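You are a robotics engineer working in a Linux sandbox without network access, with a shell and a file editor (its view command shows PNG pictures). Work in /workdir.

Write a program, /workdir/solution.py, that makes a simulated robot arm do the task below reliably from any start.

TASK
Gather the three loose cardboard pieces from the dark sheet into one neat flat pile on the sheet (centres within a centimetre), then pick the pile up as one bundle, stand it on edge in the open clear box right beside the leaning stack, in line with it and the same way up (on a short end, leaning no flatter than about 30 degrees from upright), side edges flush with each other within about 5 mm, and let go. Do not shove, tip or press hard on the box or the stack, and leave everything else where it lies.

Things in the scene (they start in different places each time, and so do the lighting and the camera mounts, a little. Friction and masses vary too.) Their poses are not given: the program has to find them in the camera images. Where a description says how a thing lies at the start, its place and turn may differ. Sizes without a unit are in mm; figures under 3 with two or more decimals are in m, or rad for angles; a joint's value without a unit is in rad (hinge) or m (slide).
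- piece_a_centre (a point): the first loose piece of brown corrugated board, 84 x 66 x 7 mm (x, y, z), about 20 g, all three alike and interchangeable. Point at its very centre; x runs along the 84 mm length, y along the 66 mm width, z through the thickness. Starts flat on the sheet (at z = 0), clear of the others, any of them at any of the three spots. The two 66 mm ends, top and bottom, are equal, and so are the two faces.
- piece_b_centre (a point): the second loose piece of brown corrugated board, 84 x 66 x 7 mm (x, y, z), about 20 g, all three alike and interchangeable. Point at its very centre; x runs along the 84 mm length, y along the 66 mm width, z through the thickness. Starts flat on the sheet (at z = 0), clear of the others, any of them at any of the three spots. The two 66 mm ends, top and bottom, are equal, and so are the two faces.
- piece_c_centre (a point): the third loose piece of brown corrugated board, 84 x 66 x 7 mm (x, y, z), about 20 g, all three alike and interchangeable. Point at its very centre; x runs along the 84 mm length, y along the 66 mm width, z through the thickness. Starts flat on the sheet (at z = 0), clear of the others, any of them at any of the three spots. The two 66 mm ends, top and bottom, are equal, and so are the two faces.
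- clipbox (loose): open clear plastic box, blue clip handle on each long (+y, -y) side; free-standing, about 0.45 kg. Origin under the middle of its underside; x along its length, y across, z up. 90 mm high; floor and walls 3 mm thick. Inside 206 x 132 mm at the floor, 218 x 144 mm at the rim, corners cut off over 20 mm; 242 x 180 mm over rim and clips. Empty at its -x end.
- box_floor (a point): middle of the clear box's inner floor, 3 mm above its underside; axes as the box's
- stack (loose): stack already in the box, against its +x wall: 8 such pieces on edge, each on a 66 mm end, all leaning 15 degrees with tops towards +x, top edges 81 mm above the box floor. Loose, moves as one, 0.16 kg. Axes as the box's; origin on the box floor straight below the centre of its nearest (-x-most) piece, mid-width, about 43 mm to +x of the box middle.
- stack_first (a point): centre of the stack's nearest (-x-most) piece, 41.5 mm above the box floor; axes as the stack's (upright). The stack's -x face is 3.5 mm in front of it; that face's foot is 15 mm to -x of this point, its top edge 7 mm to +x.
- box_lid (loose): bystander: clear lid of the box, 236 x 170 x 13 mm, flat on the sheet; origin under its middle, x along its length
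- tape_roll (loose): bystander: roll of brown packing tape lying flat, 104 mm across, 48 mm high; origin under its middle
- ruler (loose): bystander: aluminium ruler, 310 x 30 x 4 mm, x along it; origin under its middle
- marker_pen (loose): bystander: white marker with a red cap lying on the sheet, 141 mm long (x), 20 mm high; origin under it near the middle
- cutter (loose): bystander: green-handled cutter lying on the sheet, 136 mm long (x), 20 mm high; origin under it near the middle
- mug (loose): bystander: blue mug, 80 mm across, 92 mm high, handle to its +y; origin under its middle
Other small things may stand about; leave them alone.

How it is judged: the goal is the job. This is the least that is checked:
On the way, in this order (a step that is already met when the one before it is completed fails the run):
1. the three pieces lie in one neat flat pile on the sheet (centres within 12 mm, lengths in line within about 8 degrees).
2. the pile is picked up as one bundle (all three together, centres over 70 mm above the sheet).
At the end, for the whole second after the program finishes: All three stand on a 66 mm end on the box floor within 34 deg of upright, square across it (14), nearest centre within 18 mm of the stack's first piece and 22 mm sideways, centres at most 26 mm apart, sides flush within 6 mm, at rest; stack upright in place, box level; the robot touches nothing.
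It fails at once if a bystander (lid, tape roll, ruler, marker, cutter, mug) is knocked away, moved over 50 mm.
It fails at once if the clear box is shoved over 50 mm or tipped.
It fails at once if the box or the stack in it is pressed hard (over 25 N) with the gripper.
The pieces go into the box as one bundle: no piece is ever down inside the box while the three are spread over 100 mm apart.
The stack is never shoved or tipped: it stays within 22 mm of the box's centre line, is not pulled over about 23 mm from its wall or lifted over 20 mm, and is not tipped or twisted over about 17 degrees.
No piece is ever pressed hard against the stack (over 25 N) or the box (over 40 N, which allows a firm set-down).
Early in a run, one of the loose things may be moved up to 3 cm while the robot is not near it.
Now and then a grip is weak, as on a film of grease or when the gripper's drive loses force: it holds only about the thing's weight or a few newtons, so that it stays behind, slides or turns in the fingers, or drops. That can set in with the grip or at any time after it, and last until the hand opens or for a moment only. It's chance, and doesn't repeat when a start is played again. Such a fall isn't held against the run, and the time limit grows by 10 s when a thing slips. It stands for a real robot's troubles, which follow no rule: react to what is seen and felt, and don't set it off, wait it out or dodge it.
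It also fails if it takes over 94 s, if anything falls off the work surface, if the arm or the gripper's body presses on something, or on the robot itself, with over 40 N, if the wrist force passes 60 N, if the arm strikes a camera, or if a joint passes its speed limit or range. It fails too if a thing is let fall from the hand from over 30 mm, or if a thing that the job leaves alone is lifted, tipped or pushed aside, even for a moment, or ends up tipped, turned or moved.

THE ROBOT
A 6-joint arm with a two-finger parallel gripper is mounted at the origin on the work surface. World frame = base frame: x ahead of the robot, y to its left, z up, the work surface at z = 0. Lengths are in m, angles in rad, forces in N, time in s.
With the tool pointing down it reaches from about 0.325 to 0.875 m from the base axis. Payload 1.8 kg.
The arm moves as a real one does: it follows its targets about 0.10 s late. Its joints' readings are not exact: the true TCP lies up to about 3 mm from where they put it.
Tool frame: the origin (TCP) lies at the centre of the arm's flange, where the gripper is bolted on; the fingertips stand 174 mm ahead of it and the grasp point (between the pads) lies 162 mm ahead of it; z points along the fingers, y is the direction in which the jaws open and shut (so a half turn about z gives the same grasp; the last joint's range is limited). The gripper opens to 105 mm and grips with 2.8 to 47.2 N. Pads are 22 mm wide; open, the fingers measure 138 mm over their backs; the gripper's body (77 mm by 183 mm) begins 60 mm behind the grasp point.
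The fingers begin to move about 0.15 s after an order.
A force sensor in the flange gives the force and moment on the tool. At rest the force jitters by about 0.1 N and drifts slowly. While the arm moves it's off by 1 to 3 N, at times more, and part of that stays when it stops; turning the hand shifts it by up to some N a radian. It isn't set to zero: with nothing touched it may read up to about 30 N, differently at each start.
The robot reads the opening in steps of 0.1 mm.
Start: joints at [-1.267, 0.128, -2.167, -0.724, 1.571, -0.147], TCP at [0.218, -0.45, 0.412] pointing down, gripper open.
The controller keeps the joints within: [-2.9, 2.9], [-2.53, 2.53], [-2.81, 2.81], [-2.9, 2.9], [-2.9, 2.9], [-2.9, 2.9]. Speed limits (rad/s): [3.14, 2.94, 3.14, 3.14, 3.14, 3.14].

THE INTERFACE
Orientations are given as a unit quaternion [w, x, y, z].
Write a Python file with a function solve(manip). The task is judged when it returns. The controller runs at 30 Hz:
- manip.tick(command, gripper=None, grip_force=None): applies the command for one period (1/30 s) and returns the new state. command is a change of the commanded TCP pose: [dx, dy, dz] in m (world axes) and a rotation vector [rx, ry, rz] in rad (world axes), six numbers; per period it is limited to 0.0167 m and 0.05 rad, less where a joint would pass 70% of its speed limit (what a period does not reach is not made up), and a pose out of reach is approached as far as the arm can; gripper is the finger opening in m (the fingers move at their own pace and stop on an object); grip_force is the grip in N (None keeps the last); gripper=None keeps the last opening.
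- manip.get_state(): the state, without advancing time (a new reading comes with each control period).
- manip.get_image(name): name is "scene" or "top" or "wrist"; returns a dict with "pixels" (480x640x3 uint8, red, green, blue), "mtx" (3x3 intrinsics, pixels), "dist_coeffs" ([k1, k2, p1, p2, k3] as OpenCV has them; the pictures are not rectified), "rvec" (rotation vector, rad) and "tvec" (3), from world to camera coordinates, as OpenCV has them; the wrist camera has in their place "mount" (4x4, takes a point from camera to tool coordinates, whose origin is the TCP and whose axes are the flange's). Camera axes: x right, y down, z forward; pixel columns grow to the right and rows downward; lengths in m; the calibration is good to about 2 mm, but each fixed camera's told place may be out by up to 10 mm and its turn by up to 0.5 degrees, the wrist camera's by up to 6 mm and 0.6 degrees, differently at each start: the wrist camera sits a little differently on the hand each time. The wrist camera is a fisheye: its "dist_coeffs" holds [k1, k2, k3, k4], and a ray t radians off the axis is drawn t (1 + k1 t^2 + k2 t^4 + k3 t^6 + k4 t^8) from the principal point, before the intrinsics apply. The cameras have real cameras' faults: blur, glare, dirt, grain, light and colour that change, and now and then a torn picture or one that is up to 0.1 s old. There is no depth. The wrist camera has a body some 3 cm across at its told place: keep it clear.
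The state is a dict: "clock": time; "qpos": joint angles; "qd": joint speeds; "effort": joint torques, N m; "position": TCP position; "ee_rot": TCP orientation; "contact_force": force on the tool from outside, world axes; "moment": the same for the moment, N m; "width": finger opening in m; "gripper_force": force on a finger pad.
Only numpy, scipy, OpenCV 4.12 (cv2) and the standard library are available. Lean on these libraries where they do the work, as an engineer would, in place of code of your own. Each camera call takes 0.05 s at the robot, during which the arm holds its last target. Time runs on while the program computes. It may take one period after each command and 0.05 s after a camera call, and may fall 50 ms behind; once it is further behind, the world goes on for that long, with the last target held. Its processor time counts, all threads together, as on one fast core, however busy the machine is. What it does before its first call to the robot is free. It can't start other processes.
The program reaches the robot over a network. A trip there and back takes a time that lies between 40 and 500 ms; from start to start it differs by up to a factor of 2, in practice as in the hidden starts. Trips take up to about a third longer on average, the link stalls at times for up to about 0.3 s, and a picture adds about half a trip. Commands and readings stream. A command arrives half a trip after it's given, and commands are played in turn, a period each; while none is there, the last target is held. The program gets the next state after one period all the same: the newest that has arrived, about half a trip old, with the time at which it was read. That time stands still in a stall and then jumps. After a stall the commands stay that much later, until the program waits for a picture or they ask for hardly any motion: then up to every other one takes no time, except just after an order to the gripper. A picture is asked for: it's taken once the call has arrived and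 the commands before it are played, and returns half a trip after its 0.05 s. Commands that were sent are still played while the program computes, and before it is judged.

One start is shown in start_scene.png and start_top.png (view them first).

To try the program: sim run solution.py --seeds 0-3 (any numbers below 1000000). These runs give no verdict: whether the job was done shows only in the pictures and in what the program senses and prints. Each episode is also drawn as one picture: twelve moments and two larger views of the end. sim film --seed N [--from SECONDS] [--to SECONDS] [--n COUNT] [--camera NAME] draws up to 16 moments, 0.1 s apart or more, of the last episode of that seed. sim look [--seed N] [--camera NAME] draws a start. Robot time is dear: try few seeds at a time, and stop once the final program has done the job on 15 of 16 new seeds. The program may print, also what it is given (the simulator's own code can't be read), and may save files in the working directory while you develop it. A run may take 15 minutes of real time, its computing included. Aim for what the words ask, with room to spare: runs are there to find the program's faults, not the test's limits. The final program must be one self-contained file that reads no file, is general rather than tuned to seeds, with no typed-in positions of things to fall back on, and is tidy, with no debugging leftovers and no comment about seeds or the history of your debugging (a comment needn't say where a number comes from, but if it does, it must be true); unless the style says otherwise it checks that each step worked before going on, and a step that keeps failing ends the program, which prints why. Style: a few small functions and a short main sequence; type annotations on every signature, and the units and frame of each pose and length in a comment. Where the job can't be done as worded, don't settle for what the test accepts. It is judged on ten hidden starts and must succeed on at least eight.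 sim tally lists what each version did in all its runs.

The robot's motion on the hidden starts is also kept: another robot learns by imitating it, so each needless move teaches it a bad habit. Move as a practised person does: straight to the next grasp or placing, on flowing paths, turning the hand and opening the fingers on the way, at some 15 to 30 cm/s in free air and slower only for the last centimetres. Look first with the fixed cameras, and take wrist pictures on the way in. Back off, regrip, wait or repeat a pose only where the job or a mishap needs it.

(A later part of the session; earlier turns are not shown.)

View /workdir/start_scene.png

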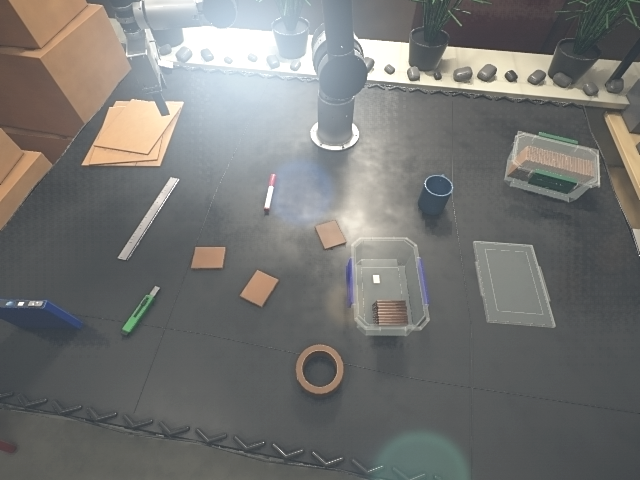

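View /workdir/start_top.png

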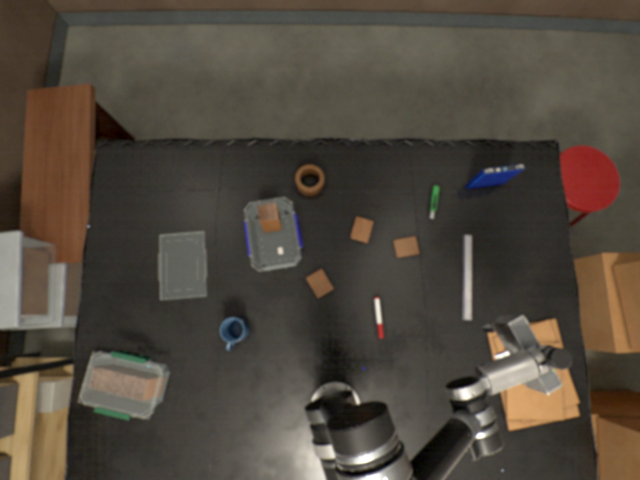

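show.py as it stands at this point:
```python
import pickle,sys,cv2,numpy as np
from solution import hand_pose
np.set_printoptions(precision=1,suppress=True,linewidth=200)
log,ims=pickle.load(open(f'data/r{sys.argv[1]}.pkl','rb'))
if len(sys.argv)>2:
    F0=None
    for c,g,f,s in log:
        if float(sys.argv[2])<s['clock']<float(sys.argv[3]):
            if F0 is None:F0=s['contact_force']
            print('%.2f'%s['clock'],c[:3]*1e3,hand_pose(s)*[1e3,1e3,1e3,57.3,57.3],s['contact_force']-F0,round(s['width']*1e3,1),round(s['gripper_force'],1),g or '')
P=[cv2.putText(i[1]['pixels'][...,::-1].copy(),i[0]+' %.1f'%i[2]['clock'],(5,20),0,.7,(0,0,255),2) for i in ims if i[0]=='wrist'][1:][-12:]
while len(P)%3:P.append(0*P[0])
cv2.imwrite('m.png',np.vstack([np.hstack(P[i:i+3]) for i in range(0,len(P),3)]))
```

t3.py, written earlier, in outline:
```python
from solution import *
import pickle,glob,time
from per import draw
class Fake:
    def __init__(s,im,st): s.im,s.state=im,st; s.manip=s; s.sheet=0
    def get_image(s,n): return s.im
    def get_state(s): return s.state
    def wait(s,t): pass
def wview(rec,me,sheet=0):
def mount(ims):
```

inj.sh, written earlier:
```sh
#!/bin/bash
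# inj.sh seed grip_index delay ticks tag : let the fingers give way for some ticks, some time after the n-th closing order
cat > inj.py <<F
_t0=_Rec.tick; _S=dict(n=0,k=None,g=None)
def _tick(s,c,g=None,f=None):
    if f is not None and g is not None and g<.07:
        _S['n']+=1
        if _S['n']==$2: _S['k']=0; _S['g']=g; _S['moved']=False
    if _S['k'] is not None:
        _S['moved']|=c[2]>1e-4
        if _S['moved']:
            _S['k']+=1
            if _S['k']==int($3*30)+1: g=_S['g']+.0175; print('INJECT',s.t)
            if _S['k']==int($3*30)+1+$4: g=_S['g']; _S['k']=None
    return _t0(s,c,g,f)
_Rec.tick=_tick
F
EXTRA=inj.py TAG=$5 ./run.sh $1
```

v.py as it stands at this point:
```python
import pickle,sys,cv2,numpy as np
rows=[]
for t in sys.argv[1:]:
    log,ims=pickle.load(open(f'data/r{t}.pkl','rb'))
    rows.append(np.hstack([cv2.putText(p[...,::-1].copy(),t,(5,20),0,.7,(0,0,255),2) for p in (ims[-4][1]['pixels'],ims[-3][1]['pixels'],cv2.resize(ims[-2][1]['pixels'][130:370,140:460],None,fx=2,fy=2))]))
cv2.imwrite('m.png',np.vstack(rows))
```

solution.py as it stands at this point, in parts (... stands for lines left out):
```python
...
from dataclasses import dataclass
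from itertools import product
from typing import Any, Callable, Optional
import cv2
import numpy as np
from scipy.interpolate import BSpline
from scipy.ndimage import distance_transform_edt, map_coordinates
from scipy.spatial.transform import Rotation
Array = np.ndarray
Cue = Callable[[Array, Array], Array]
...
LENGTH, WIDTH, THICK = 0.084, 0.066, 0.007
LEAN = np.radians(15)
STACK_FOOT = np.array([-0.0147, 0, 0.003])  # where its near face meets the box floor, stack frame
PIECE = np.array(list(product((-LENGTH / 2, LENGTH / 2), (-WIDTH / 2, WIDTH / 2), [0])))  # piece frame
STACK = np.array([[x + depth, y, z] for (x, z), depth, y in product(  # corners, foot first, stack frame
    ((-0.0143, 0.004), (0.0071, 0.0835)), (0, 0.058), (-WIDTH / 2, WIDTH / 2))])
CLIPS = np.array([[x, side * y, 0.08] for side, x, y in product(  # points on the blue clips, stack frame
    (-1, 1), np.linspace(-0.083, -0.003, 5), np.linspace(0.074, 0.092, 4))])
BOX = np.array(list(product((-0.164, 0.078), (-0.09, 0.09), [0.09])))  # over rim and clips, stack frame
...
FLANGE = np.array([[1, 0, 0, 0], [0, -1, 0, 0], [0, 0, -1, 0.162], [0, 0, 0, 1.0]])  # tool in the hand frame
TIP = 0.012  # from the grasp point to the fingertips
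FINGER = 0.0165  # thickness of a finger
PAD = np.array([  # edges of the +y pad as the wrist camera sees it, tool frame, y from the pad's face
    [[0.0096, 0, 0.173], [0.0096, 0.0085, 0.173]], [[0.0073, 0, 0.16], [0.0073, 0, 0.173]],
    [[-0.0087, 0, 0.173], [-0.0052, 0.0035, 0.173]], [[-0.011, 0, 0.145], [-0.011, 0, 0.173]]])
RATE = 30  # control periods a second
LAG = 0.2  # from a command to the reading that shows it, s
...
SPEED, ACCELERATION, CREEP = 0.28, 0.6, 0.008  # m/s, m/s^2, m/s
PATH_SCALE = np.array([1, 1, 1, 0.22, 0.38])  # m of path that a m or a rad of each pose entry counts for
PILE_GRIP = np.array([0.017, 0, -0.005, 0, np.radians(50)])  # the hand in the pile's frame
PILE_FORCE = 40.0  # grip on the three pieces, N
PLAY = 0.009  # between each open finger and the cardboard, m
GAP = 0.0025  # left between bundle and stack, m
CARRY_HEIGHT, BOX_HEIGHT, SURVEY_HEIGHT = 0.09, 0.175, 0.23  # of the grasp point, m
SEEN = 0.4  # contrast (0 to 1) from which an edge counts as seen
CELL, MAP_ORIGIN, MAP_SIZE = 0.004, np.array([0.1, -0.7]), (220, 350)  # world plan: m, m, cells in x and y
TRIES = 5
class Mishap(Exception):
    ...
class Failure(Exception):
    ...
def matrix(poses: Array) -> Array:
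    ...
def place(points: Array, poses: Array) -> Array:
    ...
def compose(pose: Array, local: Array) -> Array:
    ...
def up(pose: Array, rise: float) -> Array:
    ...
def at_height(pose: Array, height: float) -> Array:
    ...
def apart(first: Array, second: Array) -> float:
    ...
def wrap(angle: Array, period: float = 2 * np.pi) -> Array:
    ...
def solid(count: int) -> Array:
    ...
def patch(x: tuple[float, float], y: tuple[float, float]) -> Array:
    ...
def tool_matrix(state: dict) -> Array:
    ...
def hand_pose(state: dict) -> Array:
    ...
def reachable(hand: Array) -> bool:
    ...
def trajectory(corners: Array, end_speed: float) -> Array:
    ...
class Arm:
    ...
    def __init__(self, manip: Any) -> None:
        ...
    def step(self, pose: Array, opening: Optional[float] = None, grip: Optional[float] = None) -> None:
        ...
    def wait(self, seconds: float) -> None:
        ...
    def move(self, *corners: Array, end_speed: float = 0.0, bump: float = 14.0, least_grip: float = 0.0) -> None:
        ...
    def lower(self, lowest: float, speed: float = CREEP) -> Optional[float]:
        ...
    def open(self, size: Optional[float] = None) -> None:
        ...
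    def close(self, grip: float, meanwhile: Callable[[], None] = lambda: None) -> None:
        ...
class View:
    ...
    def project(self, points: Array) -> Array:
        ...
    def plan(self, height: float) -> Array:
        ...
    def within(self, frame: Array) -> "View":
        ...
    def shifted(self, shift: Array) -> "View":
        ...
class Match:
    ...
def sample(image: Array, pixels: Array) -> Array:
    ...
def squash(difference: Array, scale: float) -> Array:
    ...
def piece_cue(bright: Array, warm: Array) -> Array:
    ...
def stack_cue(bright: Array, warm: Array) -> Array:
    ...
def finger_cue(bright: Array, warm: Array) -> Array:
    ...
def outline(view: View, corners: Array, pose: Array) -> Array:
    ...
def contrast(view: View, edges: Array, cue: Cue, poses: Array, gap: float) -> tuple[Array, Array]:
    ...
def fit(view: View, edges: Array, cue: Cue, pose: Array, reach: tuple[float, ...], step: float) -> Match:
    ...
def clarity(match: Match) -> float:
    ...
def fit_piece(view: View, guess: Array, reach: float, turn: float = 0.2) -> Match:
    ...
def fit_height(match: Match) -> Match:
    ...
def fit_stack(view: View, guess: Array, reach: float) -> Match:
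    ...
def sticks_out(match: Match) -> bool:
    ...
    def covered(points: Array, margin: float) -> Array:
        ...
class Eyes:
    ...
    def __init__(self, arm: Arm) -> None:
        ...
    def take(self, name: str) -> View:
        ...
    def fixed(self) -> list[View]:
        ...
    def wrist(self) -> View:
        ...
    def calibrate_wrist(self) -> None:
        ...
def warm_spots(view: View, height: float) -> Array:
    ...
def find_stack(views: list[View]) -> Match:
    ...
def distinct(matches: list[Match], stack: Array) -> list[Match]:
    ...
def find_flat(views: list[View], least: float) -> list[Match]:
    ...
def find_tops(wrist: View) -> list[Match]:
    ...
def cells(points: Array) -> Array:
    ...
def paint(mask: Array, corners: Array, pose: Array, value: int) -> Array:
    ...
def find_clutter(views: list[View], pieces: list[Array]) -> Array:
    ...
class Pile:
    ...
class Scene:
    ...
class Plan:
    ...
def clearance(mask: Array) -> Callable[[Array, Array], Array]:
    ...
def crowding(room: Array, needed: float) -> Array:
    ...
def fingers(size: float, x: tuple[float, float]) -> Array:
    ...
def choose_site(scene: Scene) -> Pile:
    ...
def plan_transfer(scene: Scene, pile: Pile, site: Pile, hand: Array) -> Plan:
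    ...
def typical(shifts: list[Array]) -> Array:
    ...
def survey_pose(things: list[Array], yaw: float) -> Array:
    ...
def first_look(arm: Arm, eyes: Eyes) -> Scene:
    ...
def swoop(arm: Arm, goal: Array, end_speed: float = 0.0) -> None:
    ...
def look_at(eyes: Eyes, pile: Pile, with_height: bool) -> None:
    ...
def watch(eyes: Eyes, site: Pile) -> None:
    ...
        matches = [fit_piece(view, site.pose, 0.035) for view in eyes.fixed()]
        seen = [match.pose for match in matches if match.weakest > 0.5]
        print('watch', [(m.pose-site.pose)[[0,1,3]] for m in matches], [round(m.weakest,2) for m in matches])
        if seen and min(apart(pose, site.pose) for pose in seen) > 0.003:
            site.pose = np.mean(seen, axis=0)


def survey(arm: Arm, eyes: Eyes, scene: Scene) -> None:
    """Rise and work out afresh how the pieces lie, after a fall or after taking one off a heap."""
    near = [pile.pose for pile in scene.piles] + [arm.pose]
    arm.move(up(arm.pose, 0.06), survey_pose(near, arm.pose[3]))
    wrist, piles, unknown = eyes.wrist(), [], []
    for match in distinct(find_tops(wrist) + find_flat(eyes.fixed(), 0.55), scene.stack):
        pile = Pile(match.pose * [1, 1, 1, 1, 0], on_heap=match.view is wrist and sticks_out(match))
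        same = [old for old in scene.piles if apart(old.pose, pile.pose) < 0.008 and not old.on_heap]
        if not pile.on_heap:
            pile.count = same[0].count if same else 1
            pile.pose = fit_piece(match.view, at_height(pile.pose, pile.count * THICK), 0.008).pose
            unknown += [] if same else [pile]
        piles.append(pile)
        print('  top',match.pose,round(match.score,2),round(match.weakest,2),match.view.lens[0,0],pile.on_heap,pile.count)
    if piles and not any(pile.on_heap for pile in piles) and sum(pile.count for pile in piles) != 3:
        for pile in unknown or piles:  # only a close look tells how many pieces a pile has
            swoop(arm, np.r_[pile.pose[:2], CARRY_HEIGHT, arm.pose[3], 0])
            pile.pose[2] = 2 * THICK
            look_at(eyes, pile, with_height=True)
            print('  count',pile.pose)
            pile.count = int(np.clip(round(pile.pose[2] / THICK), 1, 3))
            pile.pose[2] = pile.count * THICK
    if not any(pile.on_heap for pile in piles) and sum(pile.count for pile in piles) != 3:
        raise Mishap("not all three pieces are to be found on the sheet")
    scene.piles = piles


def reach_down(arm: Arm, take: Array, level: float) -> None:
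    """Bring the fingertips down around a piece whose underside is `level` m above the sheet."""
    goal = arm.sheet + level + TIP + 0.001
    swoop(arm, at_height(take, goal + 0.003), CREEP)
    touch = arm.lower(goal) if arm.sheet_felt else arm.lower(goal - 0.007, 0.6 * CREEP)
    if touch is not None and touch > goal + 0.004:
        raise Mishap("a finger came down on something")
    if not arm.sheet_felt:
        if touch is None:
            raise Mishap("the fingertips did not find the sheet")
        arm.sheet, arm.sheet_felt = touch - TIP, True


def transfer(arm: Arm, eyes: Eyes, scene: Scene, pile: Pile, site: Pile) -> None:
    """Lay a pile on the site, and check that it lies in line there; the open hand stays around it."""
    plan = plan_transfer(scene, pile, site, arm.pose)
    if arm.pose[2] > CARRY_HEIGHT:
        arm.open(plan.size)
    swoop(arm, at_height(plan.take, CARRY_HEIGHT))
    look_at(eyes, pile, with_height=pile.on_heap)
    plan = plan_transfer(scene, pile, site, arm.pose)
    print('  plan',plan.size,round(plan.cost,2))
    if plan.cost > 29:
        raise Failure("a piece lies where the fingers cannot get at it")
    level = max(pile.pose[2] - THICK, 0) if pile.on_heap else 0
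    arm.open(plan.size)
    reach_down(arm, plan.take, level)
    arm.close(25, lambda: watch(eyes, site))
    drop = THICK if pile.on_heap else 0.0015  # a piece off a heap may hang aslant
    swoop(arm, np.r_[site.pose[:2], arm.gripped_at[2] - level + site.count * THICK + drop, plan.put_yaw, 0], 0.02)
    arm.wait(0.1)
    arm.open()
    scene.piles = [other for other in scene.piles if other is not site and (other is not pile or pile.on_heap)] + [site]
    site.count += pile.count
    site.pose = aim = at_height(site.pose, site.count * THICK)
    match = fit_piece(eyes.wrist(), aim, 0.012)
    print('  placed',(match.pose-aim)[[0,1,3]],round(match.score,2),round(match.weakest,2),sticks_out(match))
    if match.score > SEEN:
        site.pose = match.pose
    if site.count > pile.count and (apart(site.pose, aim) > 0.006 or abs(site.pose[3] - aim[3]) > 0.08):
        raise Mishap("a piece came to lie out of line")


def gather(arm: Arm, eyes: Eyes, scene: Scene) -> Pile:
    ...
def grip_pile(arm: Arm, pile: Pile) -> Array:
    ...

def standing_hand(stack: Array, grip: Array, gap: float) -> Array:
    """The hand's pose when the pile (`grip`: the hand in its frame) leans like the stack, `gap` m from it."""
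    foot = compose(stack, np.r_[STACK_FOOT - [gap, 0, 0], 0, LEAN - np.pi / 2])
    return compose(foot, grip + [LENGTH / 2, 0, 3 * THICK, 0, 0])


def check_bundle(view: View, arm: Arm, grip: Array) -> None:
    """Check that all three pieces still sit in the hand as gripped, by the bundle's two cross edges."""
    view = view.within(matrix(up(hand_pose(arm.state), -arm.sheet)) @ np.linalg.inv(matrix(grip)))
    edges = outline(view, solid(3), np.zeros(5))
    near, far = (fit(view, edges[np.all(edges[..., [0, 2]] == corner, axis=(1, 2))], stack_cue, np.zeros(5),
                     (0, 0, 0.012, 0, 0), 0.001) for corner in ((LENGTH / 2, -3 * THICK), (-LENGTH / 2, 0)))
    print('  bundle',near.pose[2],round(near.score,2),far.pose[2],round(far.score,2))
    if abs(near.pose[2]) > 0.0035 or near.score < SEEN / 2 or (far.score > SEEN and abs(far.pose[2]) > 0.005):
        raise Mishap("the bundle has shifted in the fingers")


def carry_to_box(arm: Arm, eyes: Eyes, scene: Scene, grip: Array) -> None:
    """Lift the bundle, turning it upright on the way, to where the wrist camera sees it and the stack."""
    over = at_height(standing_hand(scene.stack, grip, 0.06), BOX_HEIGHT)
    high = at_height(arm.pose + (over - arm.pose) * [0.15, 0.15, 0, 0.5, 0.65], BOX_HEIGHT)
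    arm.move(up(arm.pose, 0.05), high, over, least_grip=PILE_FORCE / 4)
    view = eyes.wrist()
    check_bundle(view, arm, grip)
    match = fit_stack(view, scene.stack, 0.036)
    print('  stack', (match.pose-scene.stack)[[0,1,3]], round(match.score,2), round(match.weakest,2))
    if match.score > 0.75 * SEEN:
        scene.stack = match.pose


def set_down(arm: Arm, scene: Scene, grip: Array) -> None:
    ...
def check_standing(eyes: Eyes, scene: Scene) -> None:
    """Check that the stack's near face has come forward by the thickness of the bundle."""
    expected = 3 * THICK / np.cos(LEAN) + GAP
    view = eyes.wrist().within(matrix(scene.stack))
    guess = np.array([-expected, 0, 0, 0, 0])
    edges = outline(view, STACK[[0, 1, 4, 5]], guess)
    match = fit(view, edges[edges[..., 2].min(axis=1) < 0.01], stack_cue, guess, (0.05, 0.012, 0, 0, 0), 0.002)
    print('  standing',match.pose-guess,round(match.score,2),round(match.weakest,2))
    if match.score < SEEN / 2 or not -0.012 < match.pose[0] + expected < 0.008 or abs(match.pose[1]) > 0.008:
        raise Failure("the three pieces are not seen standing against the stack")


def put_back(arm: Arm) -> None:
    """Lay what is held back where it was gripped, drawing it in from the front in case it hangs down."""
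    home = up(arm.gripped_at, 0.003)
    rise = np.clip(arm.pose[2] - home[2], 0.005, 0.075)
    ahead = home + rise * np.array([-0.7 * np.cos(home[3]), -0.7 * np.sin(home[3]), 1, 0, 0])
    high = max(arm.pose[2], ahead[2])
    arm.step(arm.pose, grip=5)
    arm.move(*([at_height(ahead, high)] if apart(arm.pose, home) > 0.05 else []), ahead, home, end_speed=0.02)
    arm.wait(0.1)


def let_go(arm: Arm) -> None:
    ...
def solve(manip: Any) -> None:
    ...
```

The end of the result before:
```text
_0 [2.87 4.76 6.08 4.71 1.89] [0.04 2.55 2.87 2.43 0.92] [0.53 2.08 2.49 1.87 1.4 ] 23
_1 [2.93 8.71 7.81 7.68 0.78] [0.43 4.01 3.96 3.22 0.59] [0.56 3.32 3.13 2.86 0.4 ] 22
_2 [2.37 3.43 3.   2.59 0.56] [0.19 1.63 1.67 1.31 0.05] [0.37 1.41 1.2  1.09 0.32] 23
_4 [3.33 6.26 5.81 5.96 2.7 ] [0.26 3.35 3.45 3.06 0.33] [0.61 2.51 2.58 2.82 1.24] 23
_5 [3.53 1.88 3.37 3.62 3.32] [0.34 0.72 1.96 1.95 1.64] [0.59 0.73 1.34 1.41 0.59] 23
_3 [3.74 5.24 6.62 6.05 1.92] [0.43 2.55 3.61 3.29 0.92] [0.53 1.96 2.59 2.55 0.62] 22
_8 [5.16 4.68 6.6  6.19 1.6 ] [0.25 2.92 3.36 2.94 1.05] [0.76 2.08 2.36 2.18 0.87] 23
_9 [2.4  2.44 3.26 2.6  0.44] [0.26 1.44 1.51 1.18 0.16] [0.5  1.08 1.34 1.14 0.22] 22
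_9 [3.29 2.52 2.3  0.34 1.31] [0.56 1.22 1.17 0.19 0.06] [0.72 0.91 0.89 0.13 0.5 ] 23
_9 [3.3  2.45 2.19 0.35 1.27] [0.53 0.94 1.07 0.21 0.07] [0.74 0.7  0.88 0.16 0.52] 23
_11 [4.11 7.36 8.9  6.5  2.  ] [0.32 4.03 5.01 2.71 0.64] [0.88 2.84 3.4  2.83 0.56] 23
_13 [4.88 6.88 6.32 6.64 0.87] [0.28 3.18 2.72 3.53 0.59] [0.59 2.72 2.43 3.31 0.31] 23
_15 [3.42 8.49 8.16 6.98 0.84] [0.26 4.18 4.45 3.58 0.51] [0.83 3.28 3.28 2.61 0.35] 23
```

```bash
cd /workdir; python - <<'E'
s=open('solution.py').read()
def rep(a,b):
    global s
    assert s.count(a)==1,a
    s=s.replace(a,b)
def between(a,b,new):
    global s
    i=s.index(a); j=s.index(b,i) if b else len(s); s=s[:i]+new+s[j:]
between('def check_bundle(','def carry_to_box(','''def check_bundle(view: View, arm: Arm, grip: Array) -> None:
    """Check that all three pieces still sit in the hand as gripped (`grip`: the hand in the pile's frame)."""
    view = view.within(matrix(up(hand_pose(arm.state), -arm.sheet)) @ np.linalg.inv(matrix(grip)))
    across = np.linspace(-0.025, 0.025, 100)
    end_face = np.array([[[LENGTH / 2, y, -layer * THICK - depth] for y in across]
                         for layer, depth in product(range(3), np.linspace(0.0015, 0.0055, 12))])
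    layers = sample(view.colour, view.project(end_face))[..., 0].reshape(3, 12, -1).mean(axis=1)
    ribs = np.abs((layers - cv2.blur(layers, (9, 1))) @ np.exp(2j * np.pi * across / RIB_PITCH)) / len(across)
    print('  ribs',ribs)
    if ribs.min() < max(0.3 * ribs.max(), 0.15):
        raise Mishap("the bundle has lost a piece or slid in the fingers")
    edges = outline(view, solid(3), np.zeros(5))
    foot = edges[np.all(edges[..., [0, 2]] == (-LENGTH / 2, 0), axis=(1, 2))]
    there, anywhere = (fit(view, foot, stack_cue, np.zeros(5), (0, 0, reach, 0, 0), 0.001) for reach in (0.002, 0.03))
    print('  foot',round(there.score,2),round(anywhere.score,2),anywhere.pose[2])
    if anywhere.score > SEEN and there.score < 0.25 * anywhere.score:
        raise Mishap("the bundle has turned in the fingers")


''')
rep('LEAN = np','RIB_PITCH = 0.0088  # of the corrugation on a short end\nLEAN = np')
rep("    arm.step(arm.pose, grip=5)\n","")
rep("ahead, home, end_speed=0.02)","ahead, home,\n             end_speed=0.02, bump=22)")
rep('0.6 * CREEP','CREEP / 2')
between('def survey(arm','def reach_down(','''def count_pile(arm: Arm, eyes: Eyes, pile: Pile) -> None:
    """Tell how many pieces a pile has from its height in a close wrist picture."""
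    yaw = arm.pose[3] + wrap(pile.pose[3] - arm.pose[3], np.pi)
    swoop(arm, np.r_[pile.pose[:2], CARRY_HEIGHT, yaw if reachable(np.r_[pile.pose[:3], yaw, 0]) else arm.pose[3], 0])
    pile.pose = at_height(pile.pose, 2 * THICK)
    look_at(eyes, pile, with_height=True)
    pile.count = int(np.clip(round(pile.pose[2] / THICK), 1, 3))
    pile.pose = at_height(pile.pose, pile.count * THICK)


def survey(arm: Arm, eyes: Eyes, scene: Scene) -> None:
    """Rise and work out afresh how the pieces lie, after a mishap or after taking one off a heap."""
    arm.move(up(arm.pose, 0.06), survey_pose([pile.pose for pile in scene.piles] + [arm.pose], arm.pose[3]))
    wrist, known, new = eyes.wrist(), [], []
    for match in distinct(find_tops(wrist) + find_flat(eyes.fixed(), 0.55), scene.stack):
        same = [old for old in scene.piles if apart(old.pose, match.pose) < 0.008 and old.count < 3 and not old.on_heap]
        pile = Pile(match.pose * [1, 1, 1, 1, 0], on_heap=match.view is wrist and sticks_out(match))
        if not pile.on_heap:
            pile.count = same[0].count if same else 1
            pile.pose = fit_piece(match.view, at_height(pile.pose, pile.count * THICK), 0.008).pose
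        (known if same and not pile.on_heap else new).append(pile)
        print('  top',match.pose,round(match.score,2),round(match.weakest,2),match.view.lens[0,0],pile.on_heap,pile.count)
    piles = new + known
    if not any(pile.on_heap for pile in piles):
        for pile in piles:
            if sum(other.count for other in piles) != 3:
                count_pile(arm, eyes, pile)
        if sum(pile.count for pile in piles) != 3:
            raise Mishap("not all three pieces are to be found on the sheet")
    scene.piles = piles


''')
rep(",round(match.weakest,2),sticks_out(match))",",round(match.weakest,2))")
open('solution.py','w').write(s)
E
f(){ sed 's/np.float64//g;s/array//g' | awk '/INJECT/{p=1} p||/^seed|peaks/'; }; ./inj.sh 4 3 0.6 8 b| f; ./inj.sh 12 3 1.1 8 c| f; ./inj.sh 2 2 0.7 8 d| f;  ./inj.sh 9 3 0.1 8 e| f
```

```text
seed 4: ran (58.83 s, 2.4 s of it while the program computed)
  peaks (forces smoothed over 0.04 s; joint_speed as a share of its limit): {'wrist_N': 12.14, 'joint_speed': 0.3}
    INJECT 21.2417
    Try 1: the grip has gone weak.
    While putting it back, the cardboard slipped out of the fingers.
      top [ 0.5082 -0.1351  0.0238  0.9656 -0.0375] 0.7 0.66 419.3 True 1
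    22.1-24.5 survey 
    24.5-24.5 choose_site (([ 0.5082, -0.3151,  0.5859]), 0)
    25.7-26.0 look_at [ 0.5083 -0.1334  0.0224  0.9719  0.    ]
      plan 0.066 0.16
      placed [-0.0002 -0.0009  0.    ] 0.65 0.56
    24.5-30.1 transfer (([ 0.508 , -0.3159,  0.007 ,  0.5859,  0.    ]), (-0.0001))
      top [ 0.5091 -0.3147  0.0107  0.5859  0.0094] 0.77 0.76 419.3 False 1
      top [ 0.5158 -0.1344  0.0159  0.9375  0.0094] 0.7 0.49 419.3 True 1
    30.1-32.7 survey 
    32.7-32.7 choose_site (([ 0.5086, -0.3152,  0.5859]), 1)
    34.1-34.4 look_at [ 0.515  -0.1344  0.0159  0.9312  0.    ]
      plan 0.066 0.14
    watch [([0.001, 0.   , 0.025]), ([-0.001,  0.002,  0.   ])] [0.82, 0.78]
      placed [-0.002  -0.0005  0.0031] 0.51 0.39
    32.7-38.6 transfer (([ 0.5066, -0.3157,  0.014 ,  0.5891,  0.    ]), (-0.0001))
      top [ 0.5086 -0.3147  0.0168  0.5906  0.0234] 0.76 0.74 419.3 False 2
      top [ 0.5227 -0.1257  0.0103  0.8812 -0.0187] 0.75 0.71 419.3 False 1
    38.6-41.3 survey 
    41.3-41.3 choose_site (([ 0.5083, -0.3149,  0.5906]), 2)
    42.8-43.1 look_at [ 0.5204 -0.1253  0.007   0.8844  0.    ]
      plan 0.066 0.12
      placed [0.0005 0.     0.0188] 0.63 0.49
    41.3-47.2 transfer (([ 0.5088, -0.3149,  0.021 ,  0.6094,  0.    ]), (-0.0001))
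    47.2-47.2 choose_site (([ 0.5088, -0.3149,  0.6094]), 3)
    47.2-49.8 grip_pile ((0.016709584100298408), (0.01596680533656206))
      ribs [1.6393 1.3862 1.35  ]
      foot 0.47 0.47 0.0003125
      stack [-0.0068  0.0038 -0.0125] 0.61 0.52
      floor 0.0007549992880461348
      standing [ 0.0003 -0.0018  0.      0.      0.    ] 0.59 0.55
    Done: the bundle stands against the stack.
seed 4 drawn, picture: /workdir/pics/film_38_4.png
seed 12: ran (56.13 s, 2.57 s of it while the program computed)
  peaks (forces smoothed over 0.04 s; joint_speed as a share of its limit): {'wrist_N': 9.31, 'joint_speed': 0.47}
    INJECT 20.5667
    Try 1: the grip has gone weak.
    While putting it back, the cardboard slipped out of the fingers.
      top [ 0.466  -0.0194  0.0215  0.1969  0.0469] 0.74 0.67 419.3 True 1
    21.4-23.4 survey 
    23.4-23.4 choose_site (([ 0.526 , -0.1994,  0.3491]), 0)
    24.5-24.9 look_at [ 0.4655 -0.0189  0.0224  0.1969  0.    ]
      plan 0.066 0.06
      placed [-0.0001 -0.0001 -0.0031] 0.7 0.68
    23.4-28.8 transfer (([ 0.5259, -0.1996,  0.007 ,  0.3459,  0.    ]), (0.0001))
      top [ 0.5249 -0.1979  0.0079  0.3469  0.0281] 0.76 0.75 419.3 False 1
      top [ 0.4769 -0.0165  0.0163  0.1641 -0.0141] 0.71 0.66 419.3 True 1
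    28.8-31.3 survey 
    31.3-31.3 choose_site (([ 0.5249, -0.1981,  0.3469]), 1)
    32.6-33.0 look_at [ 0.4757 -0.0176  0.0154  0.1641  0.    ]
      plan 0.066 0.08
    watch [([0.003, 0.   , 0.   ]), ([ 0.002, -0.001,  0.   ])] [0.78, 0.78]
      placed [ 0.0004 -0.0003  0.    ] 0.62 0.56
    31.3-36.9 transfer (([ 0.5253, -0.1984,  0.014 ,  0.3469,  0.    ]), (0.0001))
      top [ 0.5249 -0.1967  0.0159  0.3469 -0.0187] 0.77 0.76 419.3 False 2
      top [ 0.5029 -0.0162  0.0093  0.1453  0.    ] 0.73 0.68 419.3 False 1
    36.9-39.3 survey 
    39.3-39.3 choose_site (([ 0.5249, -0.197 ,  0.3531]), 2)
    40.7-41.0 look_at [ 0.5014 -0.0172  0.007   0.1453  0.    ]
      plan 0.066 0.09
      placed [ 0.0002 -0.0004 -0.0031] 0.65 0.6
    39.3-45.0 transfer (([ 0.5252, -0.1974,  0.021 ,  0.35  ,  0.    ]), (0.0001))
    45.0-45.0 choose_site (([ 0.5252, -0.1974,  0.35  ]), 3)
    45.0-47.5 grip_pile ((0.01654593617594889), (0.016118071255640232))
      ribs [1.0143 1.2203 1.4551]
      foot 0.48 0.48 -0.0003125
      stack [-0.007   0.0018 -0.0375] 0.56 0.48
      floor 0.0008688519405571082
      standing [0.0025 0.0003 0.     0.     0.    ] 0.54 0.52
    Done: the bundle stands against the stack.
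seed 12 drawn, picture: /workdir/pics/film_39_12.png
seed 2: ran (74.8 s, 2.86 s of it while the program computed)
  peaks (forces smoothed over 0.04 s; joint_speed as a share of its limit): {'wrist_N': 13.34, 'joint_speed': 0.45}
    INJECT 14.25
    Try 1: the cardboard slipped out of the fingers.
      top [ 0.4433 -0.0682  0.0178 -0.3563  0.0094] 0.61 0.45 419.3 False 2
      top [ 0.4512 -0.1602  0.007  -0.9187  0.    ] 0.81 0.8 348.66666666666663 False 1
    15.1-17.4 survey 
    17.4-17.4 choose_site (([ 0.4431, -0.0669, -0.3563]), 2)
    19.2-19.9 look_at [ 0.4512 -0.1602  0.007  -0.9187  0.    ]
      plan 0.084 9.46
      placed [ 0.0042  0.0039 -0.0875] 0.38 0.22
    17.4-23.8 transfer (([ 0.4431, -0.0669,  0.021 , -0.3563,  0.    ]), (0.0002))
    23.8-23.8 choose_site (([ 0.4431, -0.0669, -0.3563]), 3)
    23.8-28.5 grip_pile ((0.017158407328698947), (0.015594566123077112))
    Try 2: the grip has gone weak.
    While putting it back, the cardboard slipped out of the fingers.
      top [ 0.4525 -0.0701  0.0238 -0.3     0.0281] 0.7 0.62 419.3 False 1
    33.4-33.8 look_at [ 0.4534 -0.0691  0.0253 -0.2938  0.    ]
    29.4-33.8 survey 
    33.8-33.8 choose_site (([ 0.4534, -0.0691, -0.2938]), 3)
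    33.8-36.9 grip_pile ((0.017303195365766466), (0.015460636462919678))
      ribs [0.402  0.2467 0.1349]
    Try 3: the bundle has lost a piece or slid in the fingers.
      top [ 0.4513 -0.0701  0.0229 -0.3141 -0.0094] 0.71 0.58 419.3 False 1
    48.3-48.6 look_at [ 0.4514 -0.0693  0.0257 -0.3109  0.    ]
    44.1-48.6 survey 
    48.6-48.6 choose_site (([ 0.4514, -0.0693, -0.3109]), 3)
    48.6-51.6 grip_pile ((0.017263147167662765), (0.01572504831080367))
      ribs [0.4371 0.272  0.1104]
    Try 4: the bundle has lost a piece or slid in the fingers.
      top [ 0.451  -0.072   0.0234 -0.3375  0.0047] 0.72 0.61 419.3 False 1
    62.9-63.3 look_at [ 0.4508 -0.0709  0.0253 -0.3359  0.    ]
    58.8-63.3 survey 
    63.3-63.3 choose_site (([ 0.4508, -0.0709, -0.3359]), 3)
    63.3-66.2 grip_pile ((0.017233079572316103), (0.015735252886295754))
      ribs [0.4907 0.2718 0.1059]
    Try 5: the bundle has lost a piece or slid in the fingers.
    Stopped: 5 tries went wrong.
seed 2 drawn, picture: /workdir/pics/film_40_2.png
seed 9: ran (34.68 s, 0.97 s of it while the program computed)
  peaks (forces smoothed over 0.04 s; joint_speed as a share of its limit): {'wrist_N': 17.45, 'joint_speed': 0.5}
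    INJECT 18.4833
    Try 1: the grip has gone weak.
    While putting it back, the cardboard slipped out of the fingers.
      top [ 0.4271 -0.0169  0.0243 -0.6094  0.1219] 0.71 0.63 419.3 False 1
    23.4-23.7 look_at [ 0.4256 -0.0171  0.0224 -0.6063  0.    ]
    19.4-23.7 survey 
    23.7-23.7 choose_site (([ 0.4256, -0.0171, -0.6063]), 3)
    23.7-26.8 grip_pile ((0.017273063316452054), (0.015695174651053374))
      ribs [0.5039 0.4261 0.3906]
      foot 0.12 0.17 0.0278125
      stack [-0.0055  0.0045  0.0187] 0.51 0.42
      floor 0.006799296875662372
      standing [ 0.0005 -0.0013  0.      0.      0.    ] 0.3 0.24
    Done: the bundle stands against the stack.
seed 9 drawn, picture: /workdir/pics/film_41_9.png
```

```bash
cd /workdir; python - <<'E'
import pickle,cv2,numpy as np
log,ims=pickle.load(open('data/rd_2.pkl','rb'))
P=[cv2.putText(i[1]['pixels'][...,::-1].copy(),i[0]+' %.1f'%i[2]['clock'],(5,20),0,.7,(0,0,255),2) for i in ims if i[0]=='wrist' and 14<i[2]['clock']<42]
P+=[i[1]['pixels'][...,::-1] for i in ims if i[0]=='scene' and 14<i[2]['clock']<18]
log,ims=pickle.load(open('data/re_9.pkl','rb'))
P+=[i[1]['pixels'][...,::-1] for i in ims if i[0]=='wrist'][-2:]
while len(P)%3:P.append(0*P[0])
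cv2.imwrite('m.png',np.vstack([np.hstack(P[i:i+3]) for i in range(0,len(P),3)]))
E
python show.py d_2 27.6 29.5 | cut -c1-120 | awk 'NR%2'; python - <<'E'
import pickle,cv2,numpy as np
log,ims=pickle.load(open('/workdir/data/rd_2.pkl','rb'))
P=[cv2.putText(i[1]['pixels'][...,::-1].copy(),i[0]+' %.1f'%i[2]['clock'],(5,20),0,.7,(0,0,255),2) for i in ims if i[0]=='wrist' and 14<i[2]['clock']<42]
P+=[i[1]['pixels'][...,::-1] for i in ims if i[0]=='scene' and 14<i[2]['clock']<18]
log,ims=pickle.load(open('/workdir/data/re_9.pkl','rb'))
P+=[i[1]['pixels'][...,::-1] for i in ims if i[0]=='wrist'][-2:]
while len(P)%3:P.append(0*P[0])
cv2.imwrite('/workdir/m.png',np.vstack([np.hstack(P[i:i+3]) for i in range(0,len(P),3)]))
E
```

View /workdir/m.png

```text
27.62 [ 0.  -0.  -0.3] [458.4 -71.6  22.1 -20.3  49.9] [0. 0. 0.] 84.1 0.0 
27.68 [ 0.  0. -0.] [458.2 -72.   21.  -20.4  50. ] [ 0.8 -0.1  0.4] 84.1 0.0 
27.75 [ 0.   0.  -0.3] [457.9 -72.3  20.1 -20.4  50.1] [0.4 0.6 0.3] 84.1 0.0 
27.82 [ 0.   0.  -0.3] [457.8 -72.5  19.6 -20.4  50.1] [0.7 0.3 0.3] 84.1 0.0 
27.88 [ 0.   0.  -0.3] [457.7 -72.6  19.3 -20.4  50.2] [ 0.3 -0.1  0.5] 84.1 0.0 
27.95 [ 0.   0.  -0.3] [458.  -72.7  18.7 -20.4  50.1] [0.1 0.4 0.5] 84.1 0.0 
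28.02 [ 0.   0.  -0.3] [458.4 -72.9  18.  -20.4  50. ] [0.5 0.4 0.1] 84.1 0.0 
28.08 [0. 0. 0.] [458.6 -73.   17.3 -20.4  50. ] [0.4 0.5 0.3] 84.1 0.0 0.05
28.14 [0. 0. 0.] [458.7 -73.   16.7 -20.4  50. ] [0.4 0.3 0.4] 84.1 0.0 
28.22 [0. 0. 0.] [458.8 -73.1  16.1 -20.4  50. ] [ 0.2 -0.3  0.2] 84.1 0.0 
28.27 [0. 0. 0.] [458.9 -73.1  15.8 -20.4  50. ] [ 0.  -0.2  0.3] 84.1 0.0 
28.35 [0. 0. 0.] [459.  -73.1  15.8 -20.4  49.9] [ 0.3 -0.1  0.6] 77.6 0.0 
28.36 [0. 0. 0.] [459.  -73.1  15.8 -20.4  49.9] [0.1 0.3 0.3] 76.2 0.0 
28.48 [0. 0. 0.] [459.1 -73.1  15.8 -20.4  49.9] [0.1 0.3 0.9] 67.2 38.4 
28.54 [-0.   0.   0.6] [459.1 -73.1  15.8 -20.4  49.9] [0.4 0.2 0.8] 67.2 38.4 
28.62 [-0.   0.   1.6] [459.1 -73.1  15.8 -20.4  49.9] [ 0.8  0.2 -0.1] 65.7 30.0 
28.68 [-0.1  0.2  3.1] [459.2 -73.1  15.8 -20.4  49.9] [ 0.6 -0.3  0.3] 66.0 3.2 
28.75 [-0.3  0.6  4.4] [459.2 -73.1  15.8 -20.4  49.9] [0.5 0.2 0.4] 66.0 1.9 
28.81 [-0.5  1.2  5.5] [459.2 -73.1  15.8 -20.4  49.9] [ 0.8 -0.1  0.3] 66.0 1.9 
28.88 [-0.7  0.1 -0.2] [459.3 -73.2  17.5 -20.4  49.8] [ 0.5  0.4 -1.3] 66.0 1.9 
28.95 [-1.5  0.1 -0.9] [460.8 -73.6  24.9 -20.2  49.4] [-0.4 -0.  -1.7] 66.0 1.9 
29.01 [-0.7 -0.2 -1.7] [463.2 -74.8  33.6 -20.1  48.5] [ 0.9 -0.3 -0.3] 65.7 1.8 
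29.07 [0. 0. 0.] [464.  -75.4  41.1 -20.   47.9] [ 1.3 -0.7  0.7] 55.4 0.0 0.084
29.14 [0. 0. 0.] [461.6 -74.6  43.2 -20.   47.9] [ 0.7 -0.6  1. ] 51.4 0.0 
29.21 [0. 0. 0.] [457.7 -73.3  41.9 -20.   48.4] [-0.2 -0.5  0.4] 50.3 0.0 
29.28 [0. 0. 0.] [455.7 -72.6  40.2 -20.1  48.7] [ 0.2  0.  -0.3] 50.0 0.0 
29.34 [0. 0. 0.] [454.8 -72.3  38.9 -20.1  48.9] [0.8 0.1 0.1] 50.8 0.0 
29.41 [-0.   0.   0.4] [454.  -72.   37.6 -20.1  49.1] [ 0.4 -0.2  0.1] 59.1 0.0 
29.48 [-0.1  0.   1.7] [453.4 -71.8  36.7 -20.2  49.2] [ 0.4 -0.4  0.6] 72.2 0.0
```

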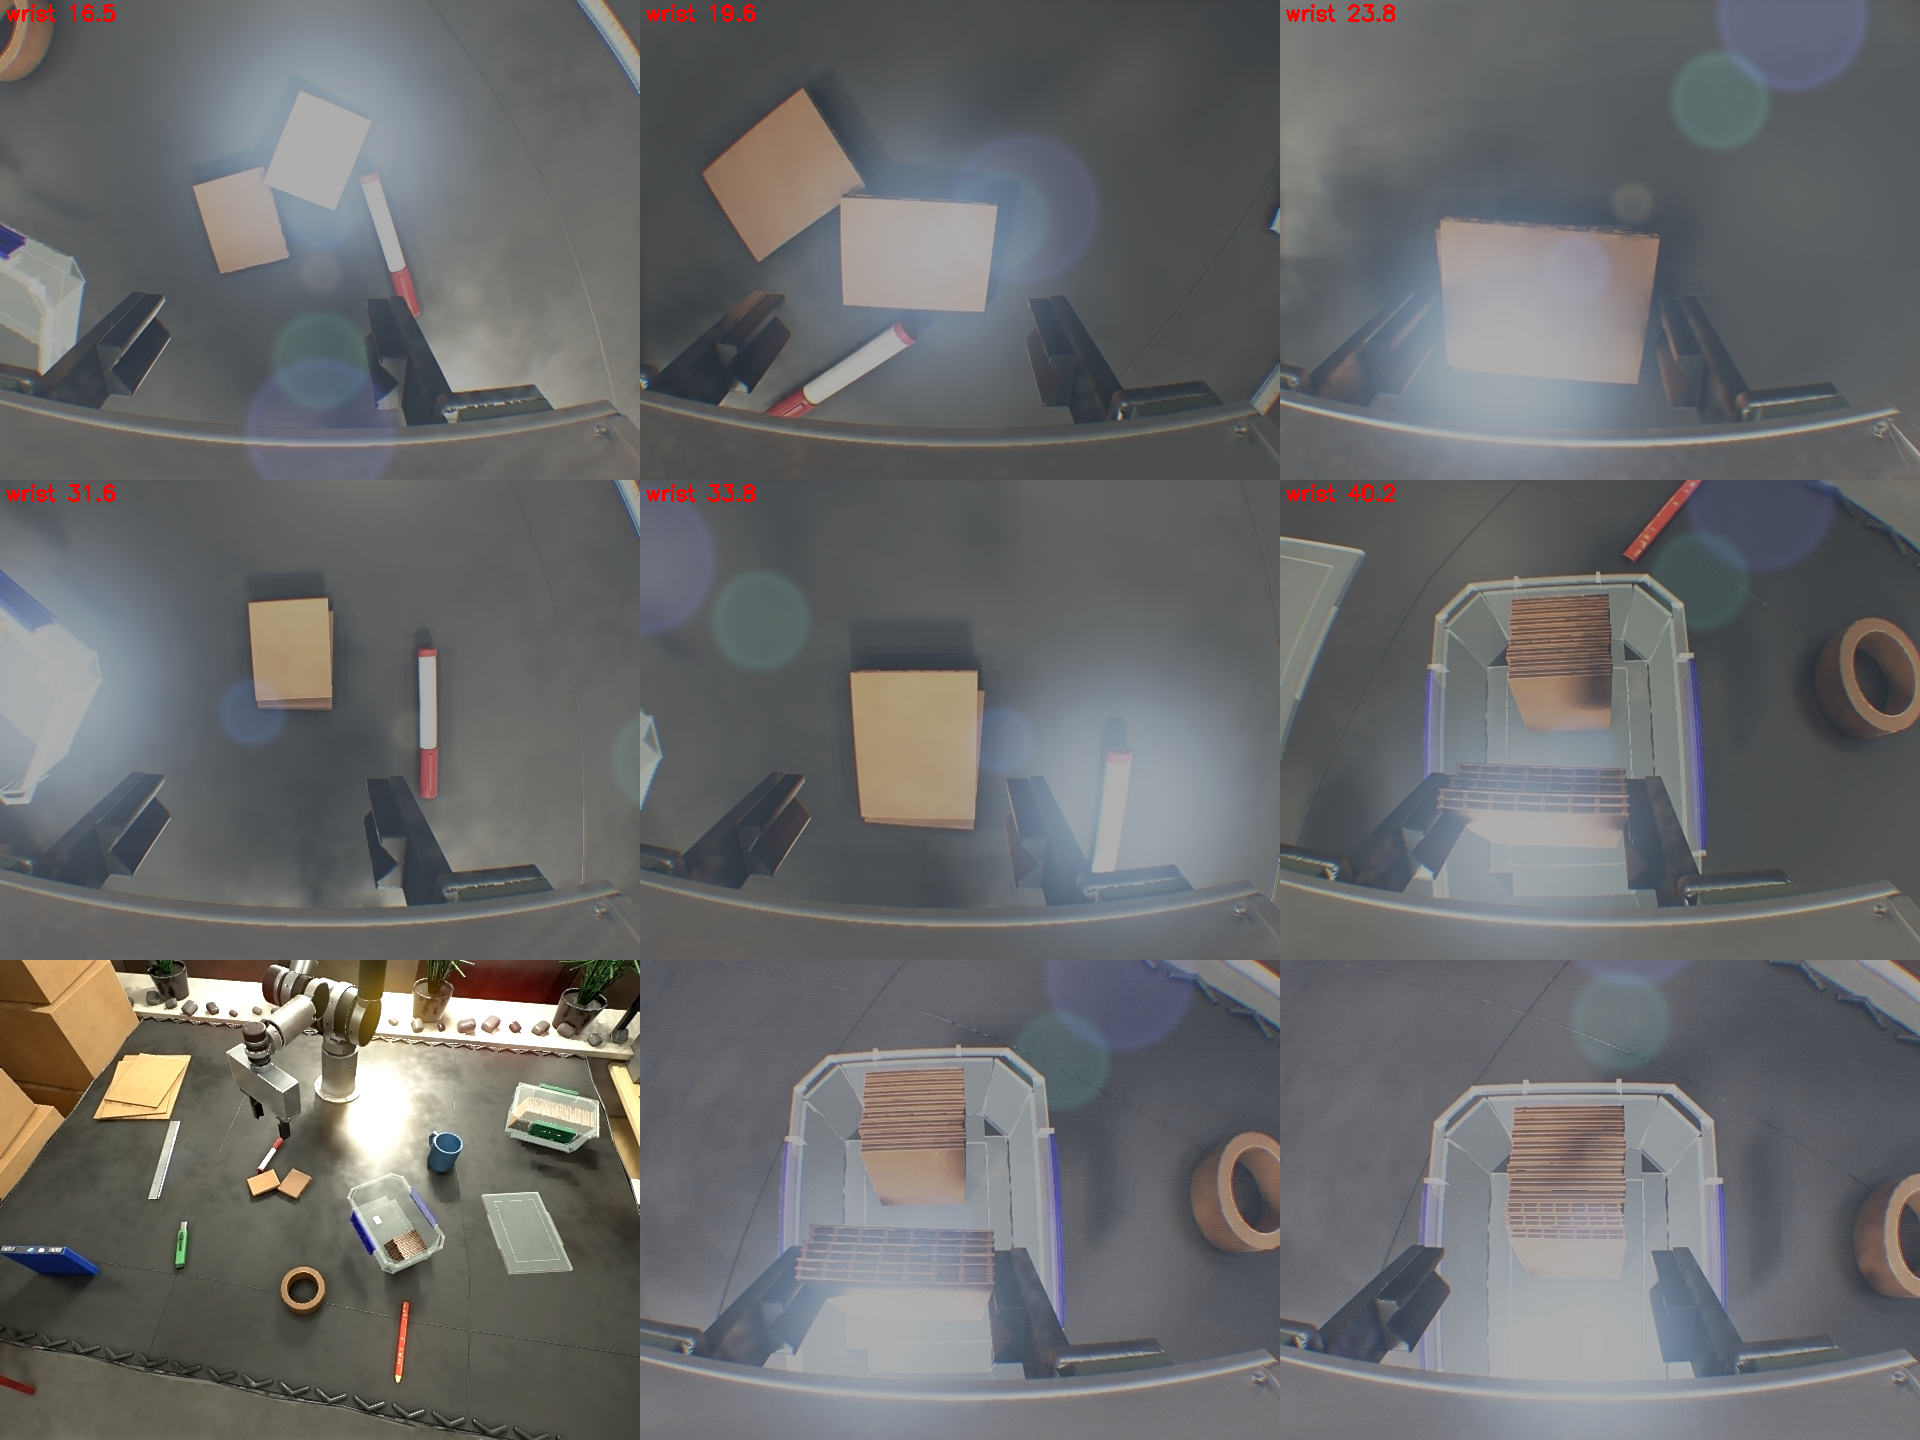

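```bash
cd /workdir; cat > t7.py <<'E'
from t3 import *
def frac(match,a,b):
    view, corners = match.view, solid(round(match.pose[2] / THICK))
    def covered(points, margin):
        pixels = view.project(place(points + margin * np.sign(points) * [1, 1, 0], match.pose))
        return cv2.fillConvexPoly(np.zeros(view.colour.shape[:2], np.uint8), cv2.convexHull((pixels*16).round().astype(np.int32)), 1,8,4) > 0
    hue = cv2.blur(view.colour[..., 1] / (view.colour[..., 0] + 20), (3, 3))
    face = np.median(hue[covered(PIECE, -0.005)]); sheet = np.median(hue[covered(corners, 0.06) & ~covered(corners, 0.03)])
    return round(float(np.mean(hue[covered(corners, b) & ~covered(corners, a)] > (face + sheet) / 2)),2)
tiles=[]
for t in 'b_4 c_12 d_2 e_9 _9 a_1 e_3 _0 _15'.split():
    log,ims=pickle.load(open(f'data/r{t}.pkl','rb')); me=mount(ims)
    for r in [r for r in ims[1:] if r[0]=='wrist' and hand_pose(r[2])[2]>.21][(t not in('_0',)):][:3]:
        v=wview(r,me,.0004)
        for m in distinct(find_tops(v),np.array([9,9,0,0,0.])):
            f=[frac(m,*x) for x in((.005,.01),(.003,.007),(.003,.005),(.002,.005))]
            c=v.project(m.pose[:3]); img=cv2.resize(cv2.getRectSubPix(v.px,(160,160),tuple(map(float,c)))[...,::-1],None,fx=2,fy=2)
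            tiles.append(cv2.putText(img,f'{t} {m.pose[2]*1e3:.0f} {f}',(2,15),0,.5,(0,255,0),1))
while len(tiles)%6: tiles.append(0*tiles[0])
cv2.imwrite('m.png',np.vstack([np.hstack(tiles[i:i+6]) for i in range(0,len(tiles),6)]))
E
python t7.py
```

View /workdir/m.png

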